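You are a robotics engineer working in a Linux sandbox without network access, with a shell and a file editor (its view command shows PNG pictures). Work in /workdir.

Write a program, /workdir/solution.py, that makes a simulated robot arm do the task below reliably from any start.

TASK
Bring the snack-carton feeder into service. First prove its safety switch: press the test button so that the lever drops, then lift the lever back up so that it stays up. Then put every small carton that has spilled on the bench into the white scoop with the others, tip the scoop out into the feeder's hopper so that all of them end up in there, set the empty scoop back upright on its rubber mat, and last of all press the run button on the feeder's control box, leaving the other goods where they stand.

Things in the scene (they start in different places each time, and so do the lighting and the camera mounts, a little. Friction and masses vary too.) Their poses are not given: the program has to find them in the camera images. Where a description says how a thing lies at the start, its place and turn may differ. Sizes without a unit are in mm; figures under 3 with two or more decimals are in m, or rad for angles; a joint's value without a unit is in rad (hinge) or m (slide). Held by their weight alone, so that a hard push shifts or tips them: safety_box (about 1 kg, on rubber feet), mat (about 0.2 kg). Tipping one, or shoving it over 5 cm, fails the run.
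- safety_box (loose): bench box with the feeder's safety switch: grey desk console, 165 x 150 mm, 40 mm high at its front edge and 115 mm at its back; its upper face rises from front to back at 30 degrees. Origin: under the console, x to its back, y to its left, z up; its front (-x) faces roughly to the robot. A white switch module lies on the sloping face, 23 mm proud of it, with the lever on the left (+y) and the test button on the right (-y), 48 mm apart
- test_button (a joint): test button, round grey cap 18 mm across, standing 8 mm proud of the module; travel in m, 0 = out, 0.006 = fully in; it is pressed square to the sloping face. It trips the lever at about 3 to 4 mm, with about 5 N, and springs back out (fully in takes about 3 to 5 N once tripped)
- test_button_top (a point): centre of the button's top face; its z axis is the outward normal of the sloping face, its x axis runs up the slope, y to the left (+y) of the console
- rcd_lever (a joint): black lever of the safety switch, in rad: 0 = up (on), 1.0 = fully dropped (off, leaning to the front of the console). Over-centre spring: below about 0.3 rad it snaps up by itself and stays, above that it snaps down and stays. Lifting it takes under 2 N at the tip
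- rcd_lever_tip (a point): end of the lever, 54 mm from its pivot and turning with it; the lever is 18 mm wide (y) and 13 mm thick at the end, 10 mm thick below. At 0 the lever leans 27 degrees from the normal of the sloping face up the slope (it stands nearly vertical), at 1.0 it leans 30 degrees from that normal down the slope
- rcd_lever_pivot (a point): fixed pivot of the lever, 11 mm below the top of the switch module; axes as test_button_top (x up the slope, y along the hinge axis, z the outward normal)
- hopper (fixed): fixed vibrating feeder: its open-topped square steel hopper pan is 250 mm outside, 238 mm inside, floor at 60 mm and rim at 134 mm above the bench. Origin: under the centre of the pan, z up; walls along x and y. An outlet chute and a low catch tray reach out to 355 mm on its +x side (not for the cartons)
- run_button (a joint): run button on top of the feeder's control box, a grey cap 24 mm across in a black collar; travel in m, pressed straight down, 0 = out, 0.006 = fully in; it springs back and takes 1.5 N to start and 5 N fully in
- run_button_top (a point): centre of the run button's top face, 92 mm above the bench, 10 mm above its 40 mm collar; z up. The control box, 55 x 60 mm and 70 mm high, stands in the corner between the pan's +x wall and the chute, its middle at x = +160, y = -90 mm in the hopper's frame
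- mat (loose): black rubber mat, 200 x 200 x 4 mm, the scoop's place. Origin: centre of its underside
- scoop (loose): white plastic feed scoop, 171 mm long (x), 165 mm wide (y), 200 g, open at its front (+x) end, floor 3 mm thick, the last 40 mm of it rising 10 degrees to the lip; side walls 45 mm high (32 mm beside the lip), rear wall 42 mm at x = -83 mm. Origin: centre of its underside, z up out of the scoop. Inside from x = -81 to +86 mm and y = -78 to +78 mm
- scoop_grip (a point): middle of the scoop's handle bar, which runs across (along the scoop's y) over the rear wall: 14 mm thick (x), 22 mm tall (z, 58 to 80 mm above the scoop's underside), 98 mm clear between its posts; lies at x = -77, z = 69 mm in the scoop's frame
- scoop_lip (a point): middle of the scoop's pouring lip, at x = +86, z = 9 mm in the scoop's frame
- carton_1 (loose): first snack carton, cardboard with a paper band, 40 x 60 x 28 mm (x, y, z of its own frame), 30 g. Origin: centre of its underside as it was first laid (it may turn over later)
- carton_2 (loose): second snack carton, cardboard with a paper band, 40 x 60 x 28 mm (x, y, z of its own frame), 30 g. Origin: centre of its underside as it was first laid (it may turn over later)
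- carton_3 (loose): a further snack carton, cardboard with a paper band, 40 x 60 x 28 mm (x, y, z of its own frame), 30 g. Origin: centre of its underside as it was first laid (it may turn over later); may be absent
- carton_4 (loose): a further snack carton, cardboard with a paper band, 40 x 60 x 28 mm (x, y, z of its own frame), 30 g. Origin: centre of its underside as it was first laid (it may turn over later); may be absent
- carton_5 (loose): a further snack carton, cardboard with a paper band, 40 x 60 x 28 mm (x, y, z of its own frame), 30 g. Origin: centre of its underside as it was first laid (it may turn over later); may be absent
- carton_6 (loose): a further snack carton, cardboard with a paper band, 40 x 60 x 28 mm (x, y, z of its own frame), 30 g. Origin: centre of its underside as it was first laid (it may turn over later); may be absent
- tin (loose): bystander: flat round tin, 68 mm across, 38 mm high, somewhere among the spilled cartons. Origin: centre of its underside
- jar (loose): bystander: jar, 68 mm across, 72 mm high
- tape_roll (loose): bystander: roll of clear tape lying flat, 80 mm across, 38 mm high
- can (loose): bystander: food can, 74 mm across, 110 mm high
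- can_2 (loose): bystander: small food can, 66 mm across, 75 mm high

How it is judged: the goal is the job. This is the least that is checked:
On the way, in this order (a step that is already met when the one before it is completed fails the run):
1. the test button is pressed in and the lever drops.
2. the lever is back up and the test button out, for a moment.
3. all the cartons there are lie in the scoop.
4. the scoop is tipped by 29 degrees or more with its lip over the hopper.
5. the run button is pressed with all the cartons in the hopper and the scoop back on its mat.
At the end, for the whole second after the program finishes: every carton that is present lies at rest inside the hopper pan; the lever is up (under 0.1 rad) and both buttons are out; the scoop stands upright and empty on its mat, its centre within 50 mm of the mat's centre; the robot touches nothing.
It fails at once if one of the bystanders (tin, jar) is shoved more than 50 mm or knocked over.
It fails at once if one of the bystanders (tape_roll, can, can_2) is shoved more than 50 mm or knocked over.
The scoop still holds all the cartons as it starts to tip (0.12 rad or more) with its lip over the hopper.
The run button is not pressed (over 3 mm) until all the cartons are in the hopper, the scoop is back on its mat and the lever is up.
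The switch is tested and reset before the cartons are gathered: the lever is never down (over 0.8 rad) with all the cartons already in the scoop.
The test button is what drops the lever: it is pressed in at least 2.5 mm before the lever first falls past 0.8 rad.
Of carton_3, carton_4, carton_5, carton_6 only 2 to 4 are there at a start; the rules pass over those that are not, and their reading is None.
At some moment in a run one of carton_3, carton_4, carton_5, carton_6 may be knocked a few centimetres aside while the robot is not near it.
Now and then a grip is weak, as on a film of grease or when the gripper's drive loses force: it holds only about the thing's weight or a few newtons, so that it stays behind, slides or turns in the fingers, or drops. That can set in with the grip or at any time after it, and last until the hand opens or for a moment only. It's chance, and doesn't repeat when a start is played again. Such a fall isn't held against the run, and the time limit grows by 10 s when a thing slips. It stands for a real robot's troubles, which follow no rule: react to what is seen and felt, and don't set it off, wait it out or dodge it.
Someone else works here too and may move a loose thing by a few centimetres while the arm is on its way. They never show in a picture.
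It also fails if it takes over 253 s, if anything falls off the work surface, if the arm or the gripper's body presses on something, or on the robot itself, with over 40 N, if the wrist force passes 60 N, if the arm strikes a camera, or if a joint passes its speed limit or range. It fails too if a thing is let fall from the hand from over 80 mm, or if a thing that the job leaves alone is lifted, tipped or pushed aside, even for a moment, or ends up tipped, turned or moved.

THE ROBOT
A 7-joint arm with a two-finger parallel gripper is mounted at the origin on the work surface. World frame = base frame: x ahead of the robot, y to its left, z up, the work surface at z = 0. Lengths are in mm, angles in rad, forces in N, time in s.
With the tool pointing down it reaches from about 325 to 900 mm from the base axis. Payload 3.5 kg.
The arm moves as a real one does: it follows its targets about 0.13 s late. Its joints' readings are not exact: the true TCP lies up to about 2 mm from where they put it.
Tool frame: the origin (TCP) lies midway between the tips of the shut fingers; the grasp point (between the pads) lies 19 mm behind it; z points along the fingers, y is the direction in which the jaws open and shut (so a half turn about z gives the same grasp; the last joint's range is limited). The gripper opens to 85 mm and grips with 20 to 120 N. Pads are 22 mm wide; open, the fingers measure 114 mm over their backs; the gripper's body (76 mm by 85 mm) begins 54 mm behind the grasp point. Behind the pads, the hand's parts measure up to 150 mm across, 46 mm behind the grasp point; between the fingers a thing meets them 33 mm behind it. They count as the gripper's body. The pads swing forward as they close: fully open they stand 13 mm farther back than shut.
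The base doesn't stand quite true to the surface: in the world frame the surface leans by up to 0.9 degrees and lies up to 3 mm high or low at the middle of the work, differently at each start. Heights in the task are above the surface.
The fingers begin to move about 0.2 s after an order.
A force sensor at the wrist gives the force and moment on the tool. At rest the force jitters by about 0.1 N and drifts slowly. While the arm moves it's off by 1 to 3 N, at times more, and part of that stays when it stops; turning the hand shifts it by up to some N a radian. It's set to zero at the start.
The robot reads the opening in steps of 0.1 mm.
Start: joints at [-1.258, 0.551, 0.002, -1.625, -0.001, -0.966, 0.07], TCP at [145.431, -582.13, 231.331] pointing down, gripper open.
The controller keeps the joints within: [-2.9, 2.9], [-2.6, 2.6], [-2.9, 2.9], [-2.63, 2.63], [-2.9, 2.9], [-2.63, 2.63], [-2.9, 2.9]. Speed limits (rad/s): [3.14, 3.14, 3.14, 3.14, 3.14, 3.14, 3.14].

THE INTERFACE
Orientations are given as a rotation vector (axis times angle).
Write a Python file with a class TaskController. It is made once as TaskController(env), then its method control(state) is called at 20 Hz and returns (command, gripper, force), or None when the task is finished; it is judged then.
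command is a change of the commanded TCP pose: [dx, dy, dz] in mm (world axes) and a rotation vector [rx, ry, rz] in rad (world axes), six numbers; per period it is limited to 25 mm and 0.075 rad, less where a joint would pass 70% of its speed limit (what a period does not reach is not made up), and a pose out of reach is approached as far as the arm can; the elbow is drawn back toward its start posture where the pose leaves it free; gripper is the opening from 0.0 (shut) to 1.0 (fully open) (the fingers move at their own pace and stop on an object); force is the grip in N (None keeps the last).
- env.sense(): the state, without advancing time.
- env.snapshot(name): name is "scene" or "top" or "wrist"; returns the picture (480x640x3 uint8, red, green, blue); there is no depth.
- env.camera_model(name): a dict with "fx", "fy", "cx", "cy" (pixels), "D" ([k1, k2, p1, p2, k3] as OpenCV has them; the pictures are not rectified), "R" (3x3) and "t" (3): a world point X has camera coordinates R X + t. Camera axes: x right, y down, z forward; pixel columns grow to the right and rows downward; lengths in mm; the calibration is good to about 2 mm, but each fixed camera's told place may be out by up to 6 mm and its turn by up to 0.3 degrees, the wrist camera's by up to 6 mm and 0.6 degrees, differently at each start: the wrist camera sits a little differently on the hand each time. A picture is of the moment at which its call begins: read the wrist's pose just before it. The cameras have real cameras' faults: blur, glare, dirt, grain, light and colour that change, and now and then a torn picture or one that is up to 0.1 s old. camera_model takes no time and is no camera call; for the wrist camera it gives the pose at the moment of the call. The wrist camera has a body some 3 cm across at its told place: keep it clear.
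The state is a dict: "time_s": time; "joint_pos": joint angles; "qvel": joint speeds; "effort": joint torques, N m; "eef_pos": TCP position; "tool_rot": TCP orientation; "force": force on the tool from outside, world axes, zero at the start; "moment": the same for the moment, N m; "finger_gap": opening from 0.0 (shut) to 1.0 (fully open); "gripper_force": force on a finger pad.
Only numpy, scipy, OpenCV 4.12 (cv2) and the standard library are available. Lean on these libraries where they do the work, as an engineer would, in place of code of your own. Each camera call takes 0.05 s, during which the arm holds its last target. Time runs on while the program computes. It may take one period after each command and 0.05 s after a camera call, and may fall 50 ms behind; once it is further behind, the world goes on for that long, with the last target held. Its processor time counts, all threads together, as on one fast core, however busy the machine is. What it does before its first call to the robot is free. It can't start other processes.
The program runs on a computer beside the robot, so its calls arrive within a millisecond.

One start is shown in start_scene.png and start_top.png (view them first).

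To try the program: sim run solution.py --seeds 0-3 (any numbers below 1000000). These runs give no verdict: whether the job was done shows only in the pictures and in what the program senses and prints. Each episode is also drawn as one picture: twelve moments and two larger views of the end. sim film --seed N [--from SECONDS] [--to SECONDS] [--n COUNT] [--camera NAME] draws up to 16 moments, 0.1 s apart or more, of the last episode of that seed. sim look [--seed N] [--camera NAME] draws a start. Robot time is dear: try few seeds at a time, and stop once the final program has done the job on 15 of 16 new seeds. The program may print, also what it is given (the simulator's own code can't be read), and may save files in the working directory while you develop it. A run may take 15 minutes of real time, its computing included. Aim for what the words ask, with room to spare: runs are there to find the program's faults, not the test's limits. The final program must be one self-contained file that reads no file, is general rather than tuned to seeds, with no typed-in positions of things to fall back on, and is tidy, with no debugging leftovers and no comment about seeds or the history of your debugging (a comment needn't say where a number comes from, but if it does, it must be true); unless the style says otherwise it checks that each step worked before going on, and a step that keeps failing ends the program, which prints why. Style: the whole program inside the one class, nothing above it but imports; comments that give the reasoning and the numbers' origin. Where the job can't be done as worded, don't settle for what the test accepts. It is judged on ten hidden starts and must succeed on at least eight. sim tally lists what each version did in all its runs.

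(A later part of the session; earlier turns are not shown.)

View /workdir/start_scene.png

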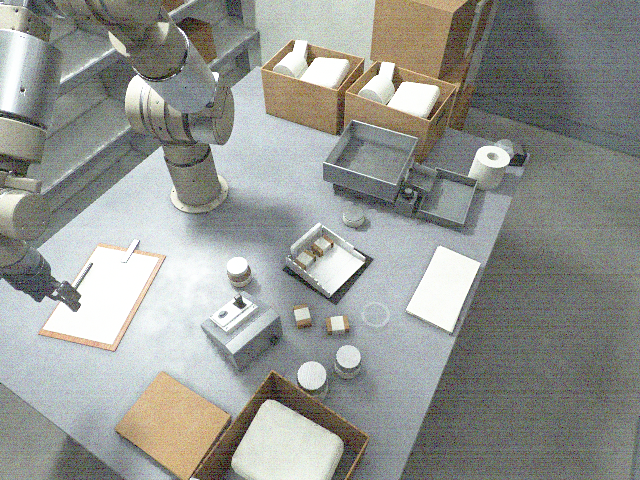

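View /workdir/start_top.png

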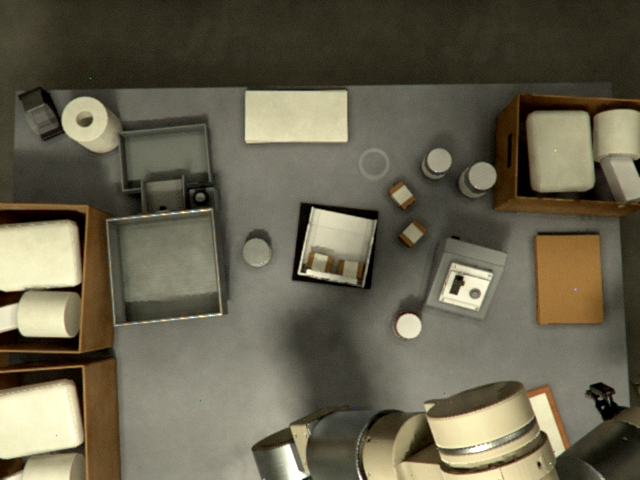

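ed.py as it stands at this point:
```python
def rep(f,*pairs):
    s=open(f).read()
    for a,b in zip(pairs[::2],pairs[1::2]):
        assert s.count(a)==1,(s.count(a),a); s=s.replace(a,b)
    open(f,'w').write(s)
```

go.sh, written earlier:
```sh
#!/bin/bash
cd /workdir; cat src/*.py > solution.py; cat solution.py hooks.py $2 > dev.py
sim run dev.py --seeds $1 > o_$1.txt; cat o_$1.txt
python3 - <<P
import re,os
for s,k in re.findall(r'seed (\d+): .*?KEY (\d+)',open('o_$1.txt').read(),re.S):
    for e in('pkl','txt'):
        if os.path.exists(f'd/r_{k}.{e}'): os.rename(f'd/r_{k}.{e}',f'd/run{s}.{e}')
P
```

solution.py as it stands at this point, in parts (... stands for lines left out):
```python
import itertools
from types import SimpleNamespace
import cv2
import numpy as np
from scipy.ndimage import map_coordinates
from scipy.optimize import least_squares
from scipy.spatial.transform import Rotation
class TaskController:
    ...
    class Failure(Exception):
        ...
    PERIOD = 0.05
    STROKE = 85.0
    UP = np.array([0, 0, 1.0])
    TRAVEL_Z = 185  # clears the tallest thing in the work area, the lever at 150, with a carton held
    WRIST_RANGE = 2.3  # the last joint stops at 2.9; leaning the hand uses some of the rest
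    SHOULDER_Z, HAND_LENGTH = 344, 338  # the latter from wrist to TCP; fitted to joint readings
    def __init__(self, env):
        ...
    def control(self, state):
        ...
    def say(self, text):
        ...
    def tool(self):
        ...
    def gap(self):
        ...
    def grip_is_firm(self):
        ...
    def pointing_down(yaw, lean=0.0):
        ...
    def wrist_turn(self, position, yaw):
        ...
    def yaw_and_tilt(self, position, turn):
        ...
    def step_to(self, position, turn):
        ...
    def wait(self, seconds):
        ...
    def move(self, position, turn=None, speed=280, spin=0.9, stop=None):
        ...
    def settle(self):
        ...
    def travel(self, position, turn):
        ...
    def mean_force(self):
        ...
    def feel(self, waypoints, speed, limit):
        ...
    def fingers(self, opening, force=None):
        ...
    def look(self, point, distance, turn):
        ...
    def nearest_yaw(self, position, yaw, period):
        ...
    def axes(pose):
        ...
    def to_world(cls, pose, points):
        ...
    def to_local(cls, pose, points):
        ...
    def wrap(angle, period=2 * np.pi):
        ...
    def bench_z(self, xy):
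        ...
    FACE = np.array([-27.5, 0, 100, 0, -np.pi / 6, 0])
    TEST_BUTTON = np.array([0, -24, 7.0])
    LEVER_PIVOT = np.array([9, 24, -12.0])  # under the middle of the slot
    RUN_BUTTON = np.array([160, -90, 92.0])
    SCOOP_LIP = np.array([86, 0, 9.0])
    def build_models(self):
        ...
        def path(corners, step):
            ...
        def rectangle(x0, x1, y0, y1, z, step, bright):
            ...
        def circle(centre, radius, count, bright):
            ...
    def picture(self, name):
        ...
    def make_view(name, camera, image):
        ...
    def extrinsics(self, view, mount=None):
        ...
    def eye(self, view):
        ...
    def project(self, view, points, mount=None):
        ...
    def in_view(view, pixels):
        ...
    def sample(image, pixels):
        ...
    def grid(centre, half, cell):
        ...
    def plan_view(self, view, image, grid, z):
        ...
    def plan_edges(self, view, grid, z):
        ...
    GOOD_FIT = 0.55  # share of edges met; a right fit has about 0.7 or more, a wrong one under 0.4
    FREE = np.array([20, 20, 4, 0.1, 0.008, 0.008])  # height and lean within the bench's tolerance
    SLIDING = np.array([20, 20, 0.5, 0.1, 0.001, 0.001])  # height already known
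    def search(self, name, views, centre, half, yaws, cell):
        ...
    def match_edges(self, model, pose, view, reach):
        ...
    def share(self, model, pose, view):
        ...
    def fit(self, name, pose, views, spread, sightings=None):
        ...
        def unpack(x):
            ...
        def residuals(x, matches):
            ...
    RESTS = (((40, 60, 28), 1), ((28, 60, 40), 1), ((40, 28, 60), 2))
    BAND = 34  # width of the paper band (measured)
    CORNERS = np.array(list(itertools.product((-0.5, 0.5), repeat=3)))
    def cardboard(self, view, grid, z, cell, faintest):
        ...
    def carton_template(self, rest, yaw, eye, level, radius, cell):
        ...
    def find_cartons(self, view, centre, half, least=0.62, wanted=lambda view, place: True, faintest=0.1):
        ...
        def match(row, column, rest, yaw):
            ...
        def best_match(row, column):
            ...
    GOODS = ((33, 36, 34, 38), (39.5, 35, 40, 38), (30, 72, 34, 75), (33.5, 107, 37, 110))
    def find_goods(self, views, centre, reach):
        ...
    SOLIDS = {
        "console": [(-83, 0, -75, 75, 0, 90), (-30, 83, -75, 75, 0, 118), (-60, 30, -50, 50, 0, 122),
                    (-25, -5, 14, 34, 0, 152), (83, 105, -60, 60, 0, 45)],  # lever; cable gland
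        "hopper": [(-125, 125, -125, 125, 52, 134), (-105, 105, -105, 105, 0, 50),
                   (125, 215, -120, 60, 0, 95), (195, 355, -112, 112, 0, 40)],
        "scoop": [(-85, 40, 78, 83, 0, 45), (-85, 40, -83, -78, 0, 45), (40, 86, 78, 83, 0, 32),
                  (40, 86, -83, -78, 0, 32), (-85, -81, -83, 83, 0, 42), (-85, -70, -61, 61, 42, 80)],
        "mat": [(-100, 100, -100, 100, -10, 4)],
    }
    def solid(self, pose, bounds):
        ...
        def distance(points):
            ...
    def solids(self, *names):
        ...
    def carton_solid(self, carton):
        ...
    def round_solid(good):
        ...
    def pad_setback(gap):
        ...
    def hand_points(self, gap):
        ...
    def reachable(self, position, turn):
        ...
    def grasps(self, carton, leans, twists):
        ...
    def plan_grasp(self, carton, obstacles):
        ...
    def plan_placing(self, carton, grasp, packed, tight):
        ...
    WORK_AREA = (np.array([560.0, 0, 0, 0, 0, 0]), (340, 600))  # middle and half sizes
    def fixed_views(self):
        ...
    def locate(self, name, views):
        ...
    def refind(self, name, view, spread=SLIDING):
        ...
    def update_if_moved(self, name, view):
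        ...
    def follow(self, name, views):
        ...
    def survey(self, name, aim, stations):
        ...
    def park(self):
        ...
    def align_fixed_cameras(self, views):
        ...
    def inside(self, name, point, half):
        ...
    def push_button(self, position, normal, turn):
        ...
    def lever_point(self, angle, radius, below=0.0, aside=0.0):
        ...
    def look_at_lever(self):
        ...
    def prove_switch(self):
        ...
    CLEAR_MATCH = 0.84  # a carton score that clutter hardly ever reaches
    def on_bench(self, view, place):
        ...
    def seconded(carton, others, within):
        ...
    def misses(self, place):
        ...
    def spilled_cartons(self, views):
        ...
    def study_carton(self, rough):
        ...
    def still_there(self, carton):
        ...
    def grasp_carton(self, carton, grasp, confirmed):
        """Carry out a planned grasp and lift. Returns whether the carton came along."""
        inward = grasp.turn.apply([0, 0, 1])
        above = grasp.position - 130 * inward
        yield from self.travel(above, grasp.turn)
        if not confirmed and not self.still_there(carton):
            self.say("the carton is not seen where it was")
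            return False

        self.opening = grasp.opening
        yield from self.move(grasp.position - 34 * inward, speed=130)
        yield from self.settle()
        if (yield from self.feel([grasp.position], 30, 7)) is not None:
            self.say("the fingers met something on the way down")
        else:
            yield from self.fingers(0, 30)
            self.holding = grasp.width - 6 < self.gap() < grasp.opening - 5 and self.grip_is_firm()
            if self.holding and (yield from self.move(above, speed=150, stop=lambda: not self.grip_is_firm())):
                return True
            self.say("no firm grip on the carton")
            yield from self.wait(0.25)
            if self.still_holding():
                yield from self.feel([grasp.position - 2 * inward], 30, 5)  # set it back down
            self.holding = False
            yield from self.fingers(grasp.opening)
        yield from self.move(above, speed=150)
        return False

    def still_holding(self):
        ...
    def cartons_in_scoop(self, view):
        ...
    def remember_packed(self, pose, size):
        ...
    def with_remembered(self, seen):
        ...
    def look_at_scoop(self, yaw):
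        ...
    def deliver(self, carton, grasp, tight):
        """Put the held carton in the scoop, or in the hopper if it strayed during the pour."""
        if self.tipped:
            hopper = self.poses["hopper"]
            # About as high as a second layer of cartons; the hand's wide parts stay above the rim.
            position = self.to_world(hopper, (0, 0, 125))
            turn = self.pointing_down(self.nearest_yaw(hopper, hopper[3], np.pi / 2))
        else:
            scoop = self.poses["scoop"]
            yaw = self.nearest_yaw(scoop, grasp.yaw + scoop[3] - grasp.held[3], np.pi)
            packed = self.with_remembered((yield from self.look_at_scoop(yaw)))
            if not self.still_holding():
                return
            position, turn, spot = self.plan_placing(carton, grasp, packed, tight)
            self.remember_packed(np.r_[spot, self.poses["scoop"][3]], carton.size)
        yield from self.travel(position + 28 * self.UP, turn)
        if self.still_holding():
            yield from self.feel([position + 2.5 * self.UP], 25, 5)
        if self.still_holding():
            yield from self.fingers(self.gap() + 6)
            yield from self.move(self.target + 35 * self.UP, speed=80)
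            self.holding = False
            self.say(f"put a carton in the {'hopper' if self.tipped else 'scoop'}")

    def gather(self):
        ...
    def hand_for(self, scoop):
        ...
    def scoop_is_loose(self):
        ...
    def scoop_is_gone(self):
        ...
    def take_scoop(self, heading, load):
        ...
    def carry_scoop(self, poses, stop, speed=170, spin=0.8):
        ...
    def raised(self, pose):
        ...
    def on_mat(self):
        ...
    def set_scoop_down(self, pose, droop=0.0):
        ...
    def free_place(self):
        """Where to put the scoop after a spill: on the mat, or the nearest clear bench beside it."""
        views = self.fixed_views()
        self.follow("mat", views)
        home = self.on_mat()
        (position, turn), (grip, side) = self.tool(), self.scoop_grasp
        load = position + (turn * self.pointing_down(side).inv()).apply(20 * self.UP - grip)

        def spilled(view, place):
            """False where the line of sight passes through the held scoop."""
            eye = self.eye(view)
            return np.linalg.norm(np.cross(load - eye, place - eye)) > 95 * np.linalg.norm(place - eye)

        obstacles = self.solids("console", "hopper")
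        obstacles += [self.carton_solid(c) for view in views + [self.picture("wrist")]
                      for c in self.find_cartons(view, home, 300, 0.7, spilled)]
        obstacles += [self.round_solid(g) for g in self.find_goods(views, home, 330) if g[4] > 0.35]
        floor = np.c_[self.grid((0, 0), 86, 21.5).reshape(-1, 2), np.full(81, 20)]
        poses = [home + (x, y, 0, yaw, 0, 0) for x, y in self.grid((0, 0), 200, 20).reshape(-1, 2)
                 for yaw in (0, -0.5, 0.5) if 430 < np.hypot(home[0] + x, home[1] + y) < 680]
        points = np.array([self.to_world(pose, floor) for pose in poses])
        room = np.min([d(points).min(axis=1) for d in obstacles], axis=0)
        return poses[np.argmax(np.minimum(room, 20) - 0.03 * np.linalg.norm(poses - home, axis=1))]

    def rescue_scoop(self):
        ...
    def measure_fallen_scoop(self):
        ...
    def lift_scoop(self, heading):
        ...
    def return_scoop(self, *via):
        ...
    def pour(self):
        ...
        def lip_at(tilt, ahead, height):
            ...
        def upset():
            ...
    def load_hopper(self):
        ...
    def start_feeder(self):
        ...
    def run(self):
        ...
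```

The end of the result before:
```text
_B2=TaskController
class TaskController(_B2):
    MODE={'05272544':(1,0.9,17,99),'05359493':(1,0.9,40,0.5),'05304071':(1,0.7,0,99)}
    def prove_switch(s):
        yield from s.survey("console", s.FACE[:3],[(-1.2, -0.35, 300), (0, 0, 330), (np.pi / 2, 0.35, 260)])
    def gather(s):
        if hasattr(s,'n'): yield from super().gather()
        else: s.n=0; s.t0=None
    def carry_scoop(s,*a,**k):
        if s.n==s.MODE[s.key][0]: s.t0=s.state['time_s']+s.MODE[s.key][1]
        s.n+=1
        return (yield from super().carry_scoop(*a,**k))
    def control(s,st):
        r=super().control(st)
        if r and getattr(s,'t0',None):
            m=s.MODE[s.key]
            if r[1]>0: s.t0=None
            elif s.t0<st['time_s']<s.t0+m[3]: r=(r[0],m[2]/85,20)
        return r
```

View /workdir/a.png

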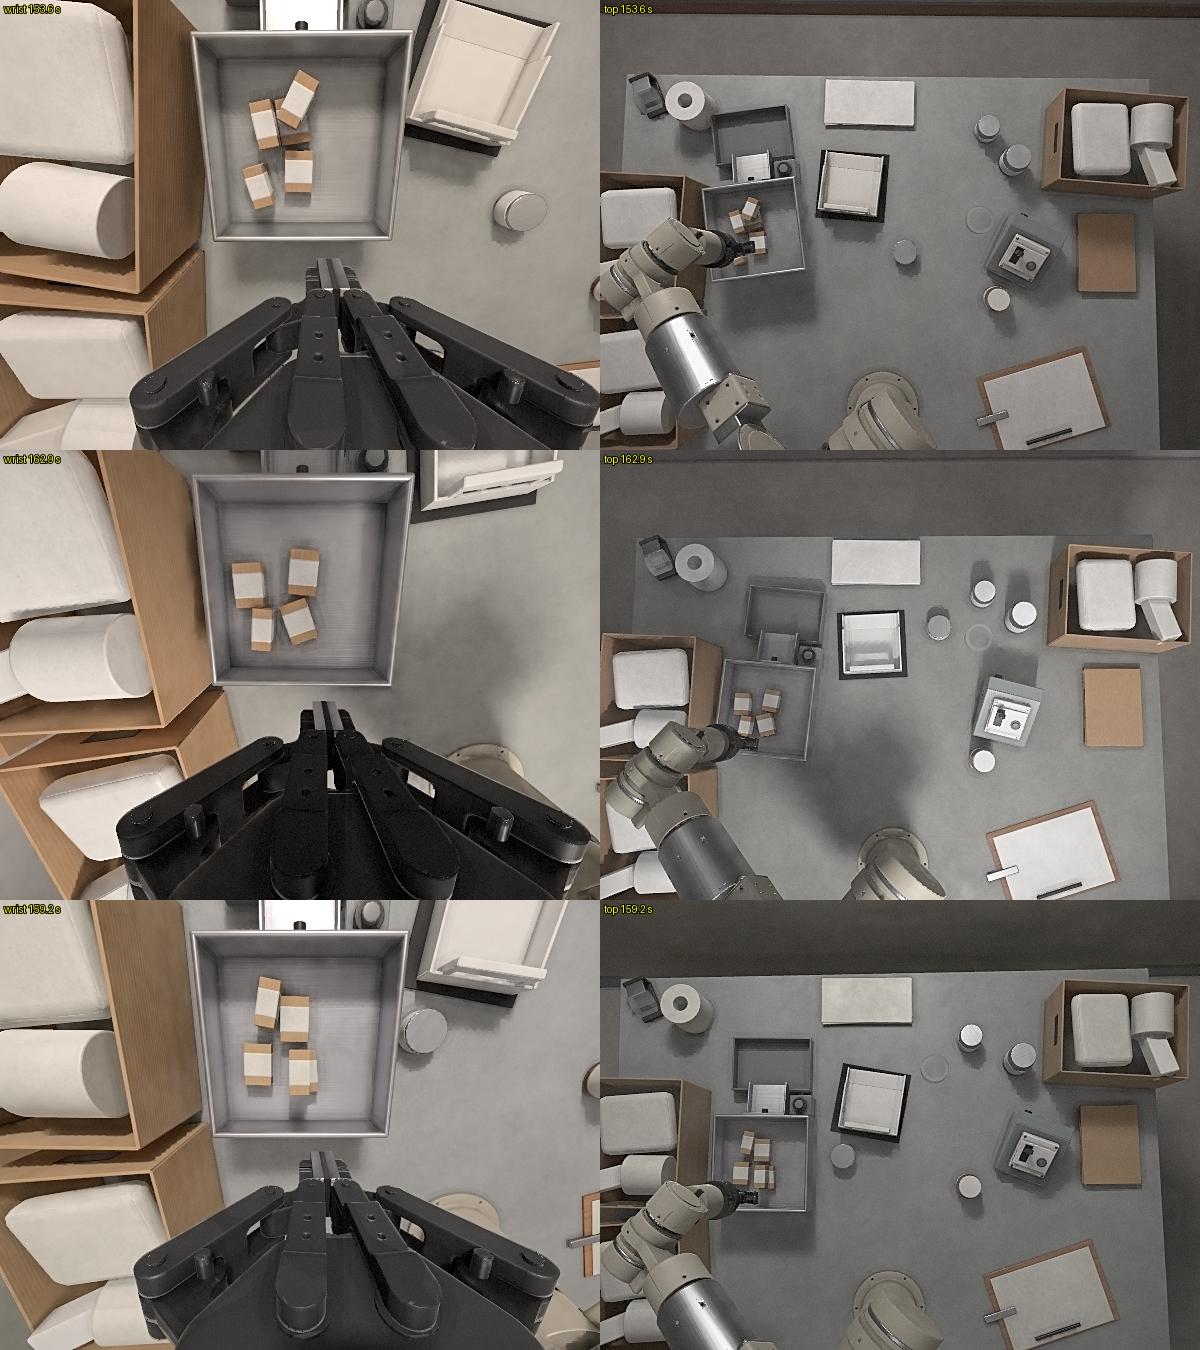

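```bash
cd /workdir && python3 - <<'E'
from ed import rep
rep('src/5task.py','home + (x, y, 0, turn, 0, 0)','home + (x, y, 0, yaw, 0, 0)','for turn in (0, -0.5, 0.5)','for yaw in (0, -0.5, 0.5)')
E
cat > h_t.py <<'E'

_B2=TaskController
class TaskController(_B2):
    def prove_switch(s):
        yield from s.survey("console", s.FACE[:3],[(-1.2, -0.35, 300), (0, 0, 330), (np.pi / 2, 0.35, 260)])
    def gather(s):
        s.follow("mat", s.fixed_views())
        for p in ((770,-450),(230,0)):
            r=yield from s.study_carton(SimpleNamespace(pose=np.r_[p,0,0.3,0,0],score=.8)); s.say(f'study {p} {r} at {s.target}')
    def scoop_is_loose(s):
        if s.tool()[0][2]>150 and not hasattr(s,'once'): s.once=1; return True
        return super().scoop_is_loose()
    def free_place(s):
        p=super().free_place(); s.say(f'free place off mat by {p-s.on_mat()}'); return p
    def rescue_scoop(s):
        yield from super().rescue_scoop(); raise s.Failure(f"test over {s.poses['scoop']-s.on_mat()}")
E
./go.sh 113 h_t.py; sim run solution.py --seeds 114
```

```text
seed 113: ran (58.62 s, 6.62 s of it while the program computed)
  peaks (forces smoothed over 0.04 s; joint_speed as a share of its limit): {'wrist_N': 7.37, 'joint_speed': 0.54}
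  printed:
    KEY 05389680
     23.8 s: study (770, -450) None at [ 735.81 -384.25  277.84]
     28.9 s: study (230, 0) None at [265.47  89.06 277.04]
     36.3 s: the scoop is slipping
     38.7 s: free place off mat by [0. 0. 0. 0. 0. 0.]
     56.2 s: giving up: test over [ 3.25  1.15 -0.06 -0.   -0.02  0.01]
seed 113 drawn, picture: /workdir/pics/film_60_113.png
1 run
seed 114: ran (170.31 s, 16.86 s of it while the program computed)
  peaks (forces smoothed over 0.04 s; joint_speed as a share of its limit): {'wrist_N': 32.7, 'joint_speed': 0.49}; upsets: ['carton_3 knocked at 8.0 s']
  printed:
     22.5 s: the test button dropped the lever
     29.2 s: the lever is back up
     60.6 s: put a carton in the scoop
     73.5 s: no firm grip on the carton
     97.8 s: put a carton in the scoop
    114.5 s: put a carton in the scoop
    137.7 s: lifted the scoop, in which 5 cartons show
    143.3 s: tipped the scoop out
    157.6 s: bench and scoop are clear, and 4 cartons show in the hopper
    166.4 s: pressed the run button 6.3 mm in
seed 114 drawn, picture: /workdir/pics/film_61_114.png
1 run
```

```bash
cd /workdir && sim film --seed 114 --from 71.5 --to 80 --n 16 --camera wrist; cp $(ls -t pics/part*114.png|head -1) a.png
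```

View /workdir/a.png

```text
picture: /workdir/pics/part_6_114.png
```

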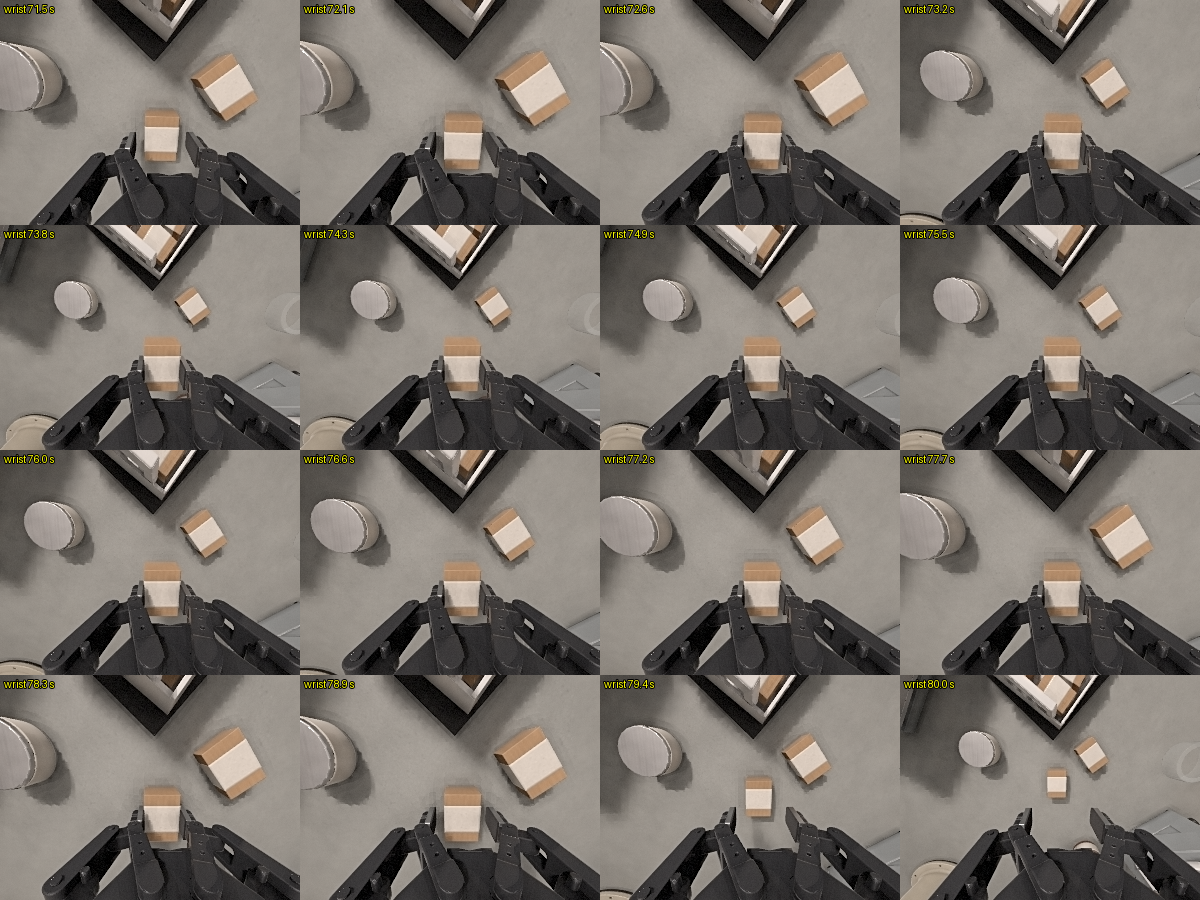

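```bash
cd /workdir && python3 - <<'E'
from ed import rep
rep('src/5task.py','''                yield from self.feel([grasp.position - 2 * inward], 30, 5)  # set it back down
''','''                # Set it back down, the last 20 slowly: it may have slid down in the fingers.
                height = (grasp.position - self.target) @ inward
                yield from self.move(grasp.position - min(height, 20) * inward, speed=100)
                yield from self.wait(0.2)
                yield from self.feel([grasp.position - 2 * inward], 12, 5)
''','self.feel([position + 2.5 * self.UP], 25, 5)','self.feel([position + 2.5 * self.UP], 16, 5)',
'self.feel([grasp.position], 30, 7)','self.feel([grasp.position], 25, 7)')
E
cat src/*.py > solution.py; md5sum solution.py; awk 'length>112' solution.py; python3 -m pyflakes solution.py 2>&1|head -3; sim run solution.py --seeds 116-119 2>&1 | tee final/116.txt
cat > ends.py <<'E'
import cv2,numpy as np,sys,glob,os
cv2.imwrite('a.png',np.vstack([cv2.imread(max(glob.glob(f'pics/film_*_{s}.png'),key=os.path.getmtime))[675:] for s in sys.argv[1:]]))
E
python3 ends.py 116 117 118 119
```

View /workdir/a.png

```text
5f6af71c9b18157cbe86e8a9c247932c  solution.py
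seed 116: ran (172.99 s, 14.94 s of it while the program computed)
  peaks (forces smoothed over 0.04 s; joint_speed as a share of its limit): {'wrist_N': 12.5, 'joint_speed': 0.51}; upsets: ['carton_5 knocked at 42.5 s']
  printed:
     22.4 s: the test button dropped the lever
     29.1 s: the lever is back up
     60.0 s: put a carton in the scoop
     82.5 s: put a carton in the scoop
    103.9 s: put a carton in the scoop
    123.4 s: put a carton in the scoop
    139.8 s: lifted the scoop, in which 6 cartons show
    145.6 s: tipped the scoop out
    160.4 s: bench and scoop are clear, and 5 cartons show in the hopper
    169.0 s: pressed the run button 6.3 mm in
seed 117: ran (128.32 s, 11.32 s of it while the program computed)
  peaks (forces smoothed over 0.04 s; joint_speed as a share of its limit): {'wrist_N': 13.31, 'joint_speed': 0.48}; upsets: ['carton_4 was moved 29 mm at 30.4 s', 'carton_4 knocked at 44.7 s']
  printed:
     22.8 s: the test button dropped the lever
     29.5 s: the lever is back up
     58.4 s: put a carton in the scoop
     80.4 s: put a carton in the scoop
     96.8 s: lifted the scoop, in which 4 cartons show
    102.3 s: tipped the scoop out
    116.2 s: bench and scoop are clear, and 4 cartons show in the hopper
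    124.4 s: pressed the run button 6.3 mm in
seed 118: ran (182.18 s, 14.93 s of it while the program computed)
  peaks (forces smoothed over 0.04 s; joint_speed as a share of its limit): {'wrist_N': 13.52, 'joint_speed': 0.68}; upsets: ['carton_4 knocked at 21.2 s', 'carton_3 was moved 15 mm at 23.8 s']
  printed:
     22.8 s: the test button dropped the lever
     29.6 s: the lever is back up
     60.8 s: put a carton in the scoop
     82.9 s: put a carton in the scoop
    101.9 s: put a carton in the scoop
    122.0 s: put a carton in the scoop
    137.5 s: the grip on the scoop is weak; gripping again
    149.8 s: lifted the scoop, in which 6 cartons show
    155.4 s: tipped the scoop out
    169.4 s: bench and scoop are clear, and 5 cartons show in the hopper
    178.2 s: pressed the run button 6.2 mm in
seed 119: ran (149.13 s, 11.58 s of it while the program computed)
  peaks (forces smoothed over 0.04 s; joint_speed as a share of its limit): {'wrist_N': 13.88, 'joint_speed': 0.48}; upsets: ['carton_5 knocked at 35.1 s', 'carton_3 was moved 27 mm at 45.7 s']
  printed:
     22.9 s: the test button dropped the lever
     29.6 s: the lever is back up
     47.3 s: the carton is not seen where it was
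     68.5 s: put a carton in the scoop
     80.5 s: no firm grip on the carton
    103.0 s: put a carton in the scoop
    118.0 s: lifted the scoop, in which 4 cartons show
    123.3 s: tipped the scoop out
    137.8 s: bench and scoop are clear, and 4 cartons show in the hopper
    145.2 s: pressed the run button 6.5 mm in
seed 116 drawn, picture: /workdir/pics/film_65_116.png
seed 117 drawn, picture: /workdir/pics/film_65_117.png
seed 118 drawn, picture: /workdir/pics/film_65_118.png
seed 119 drawn, picture: /workdir/pics/film_65_119.png
4 run
```

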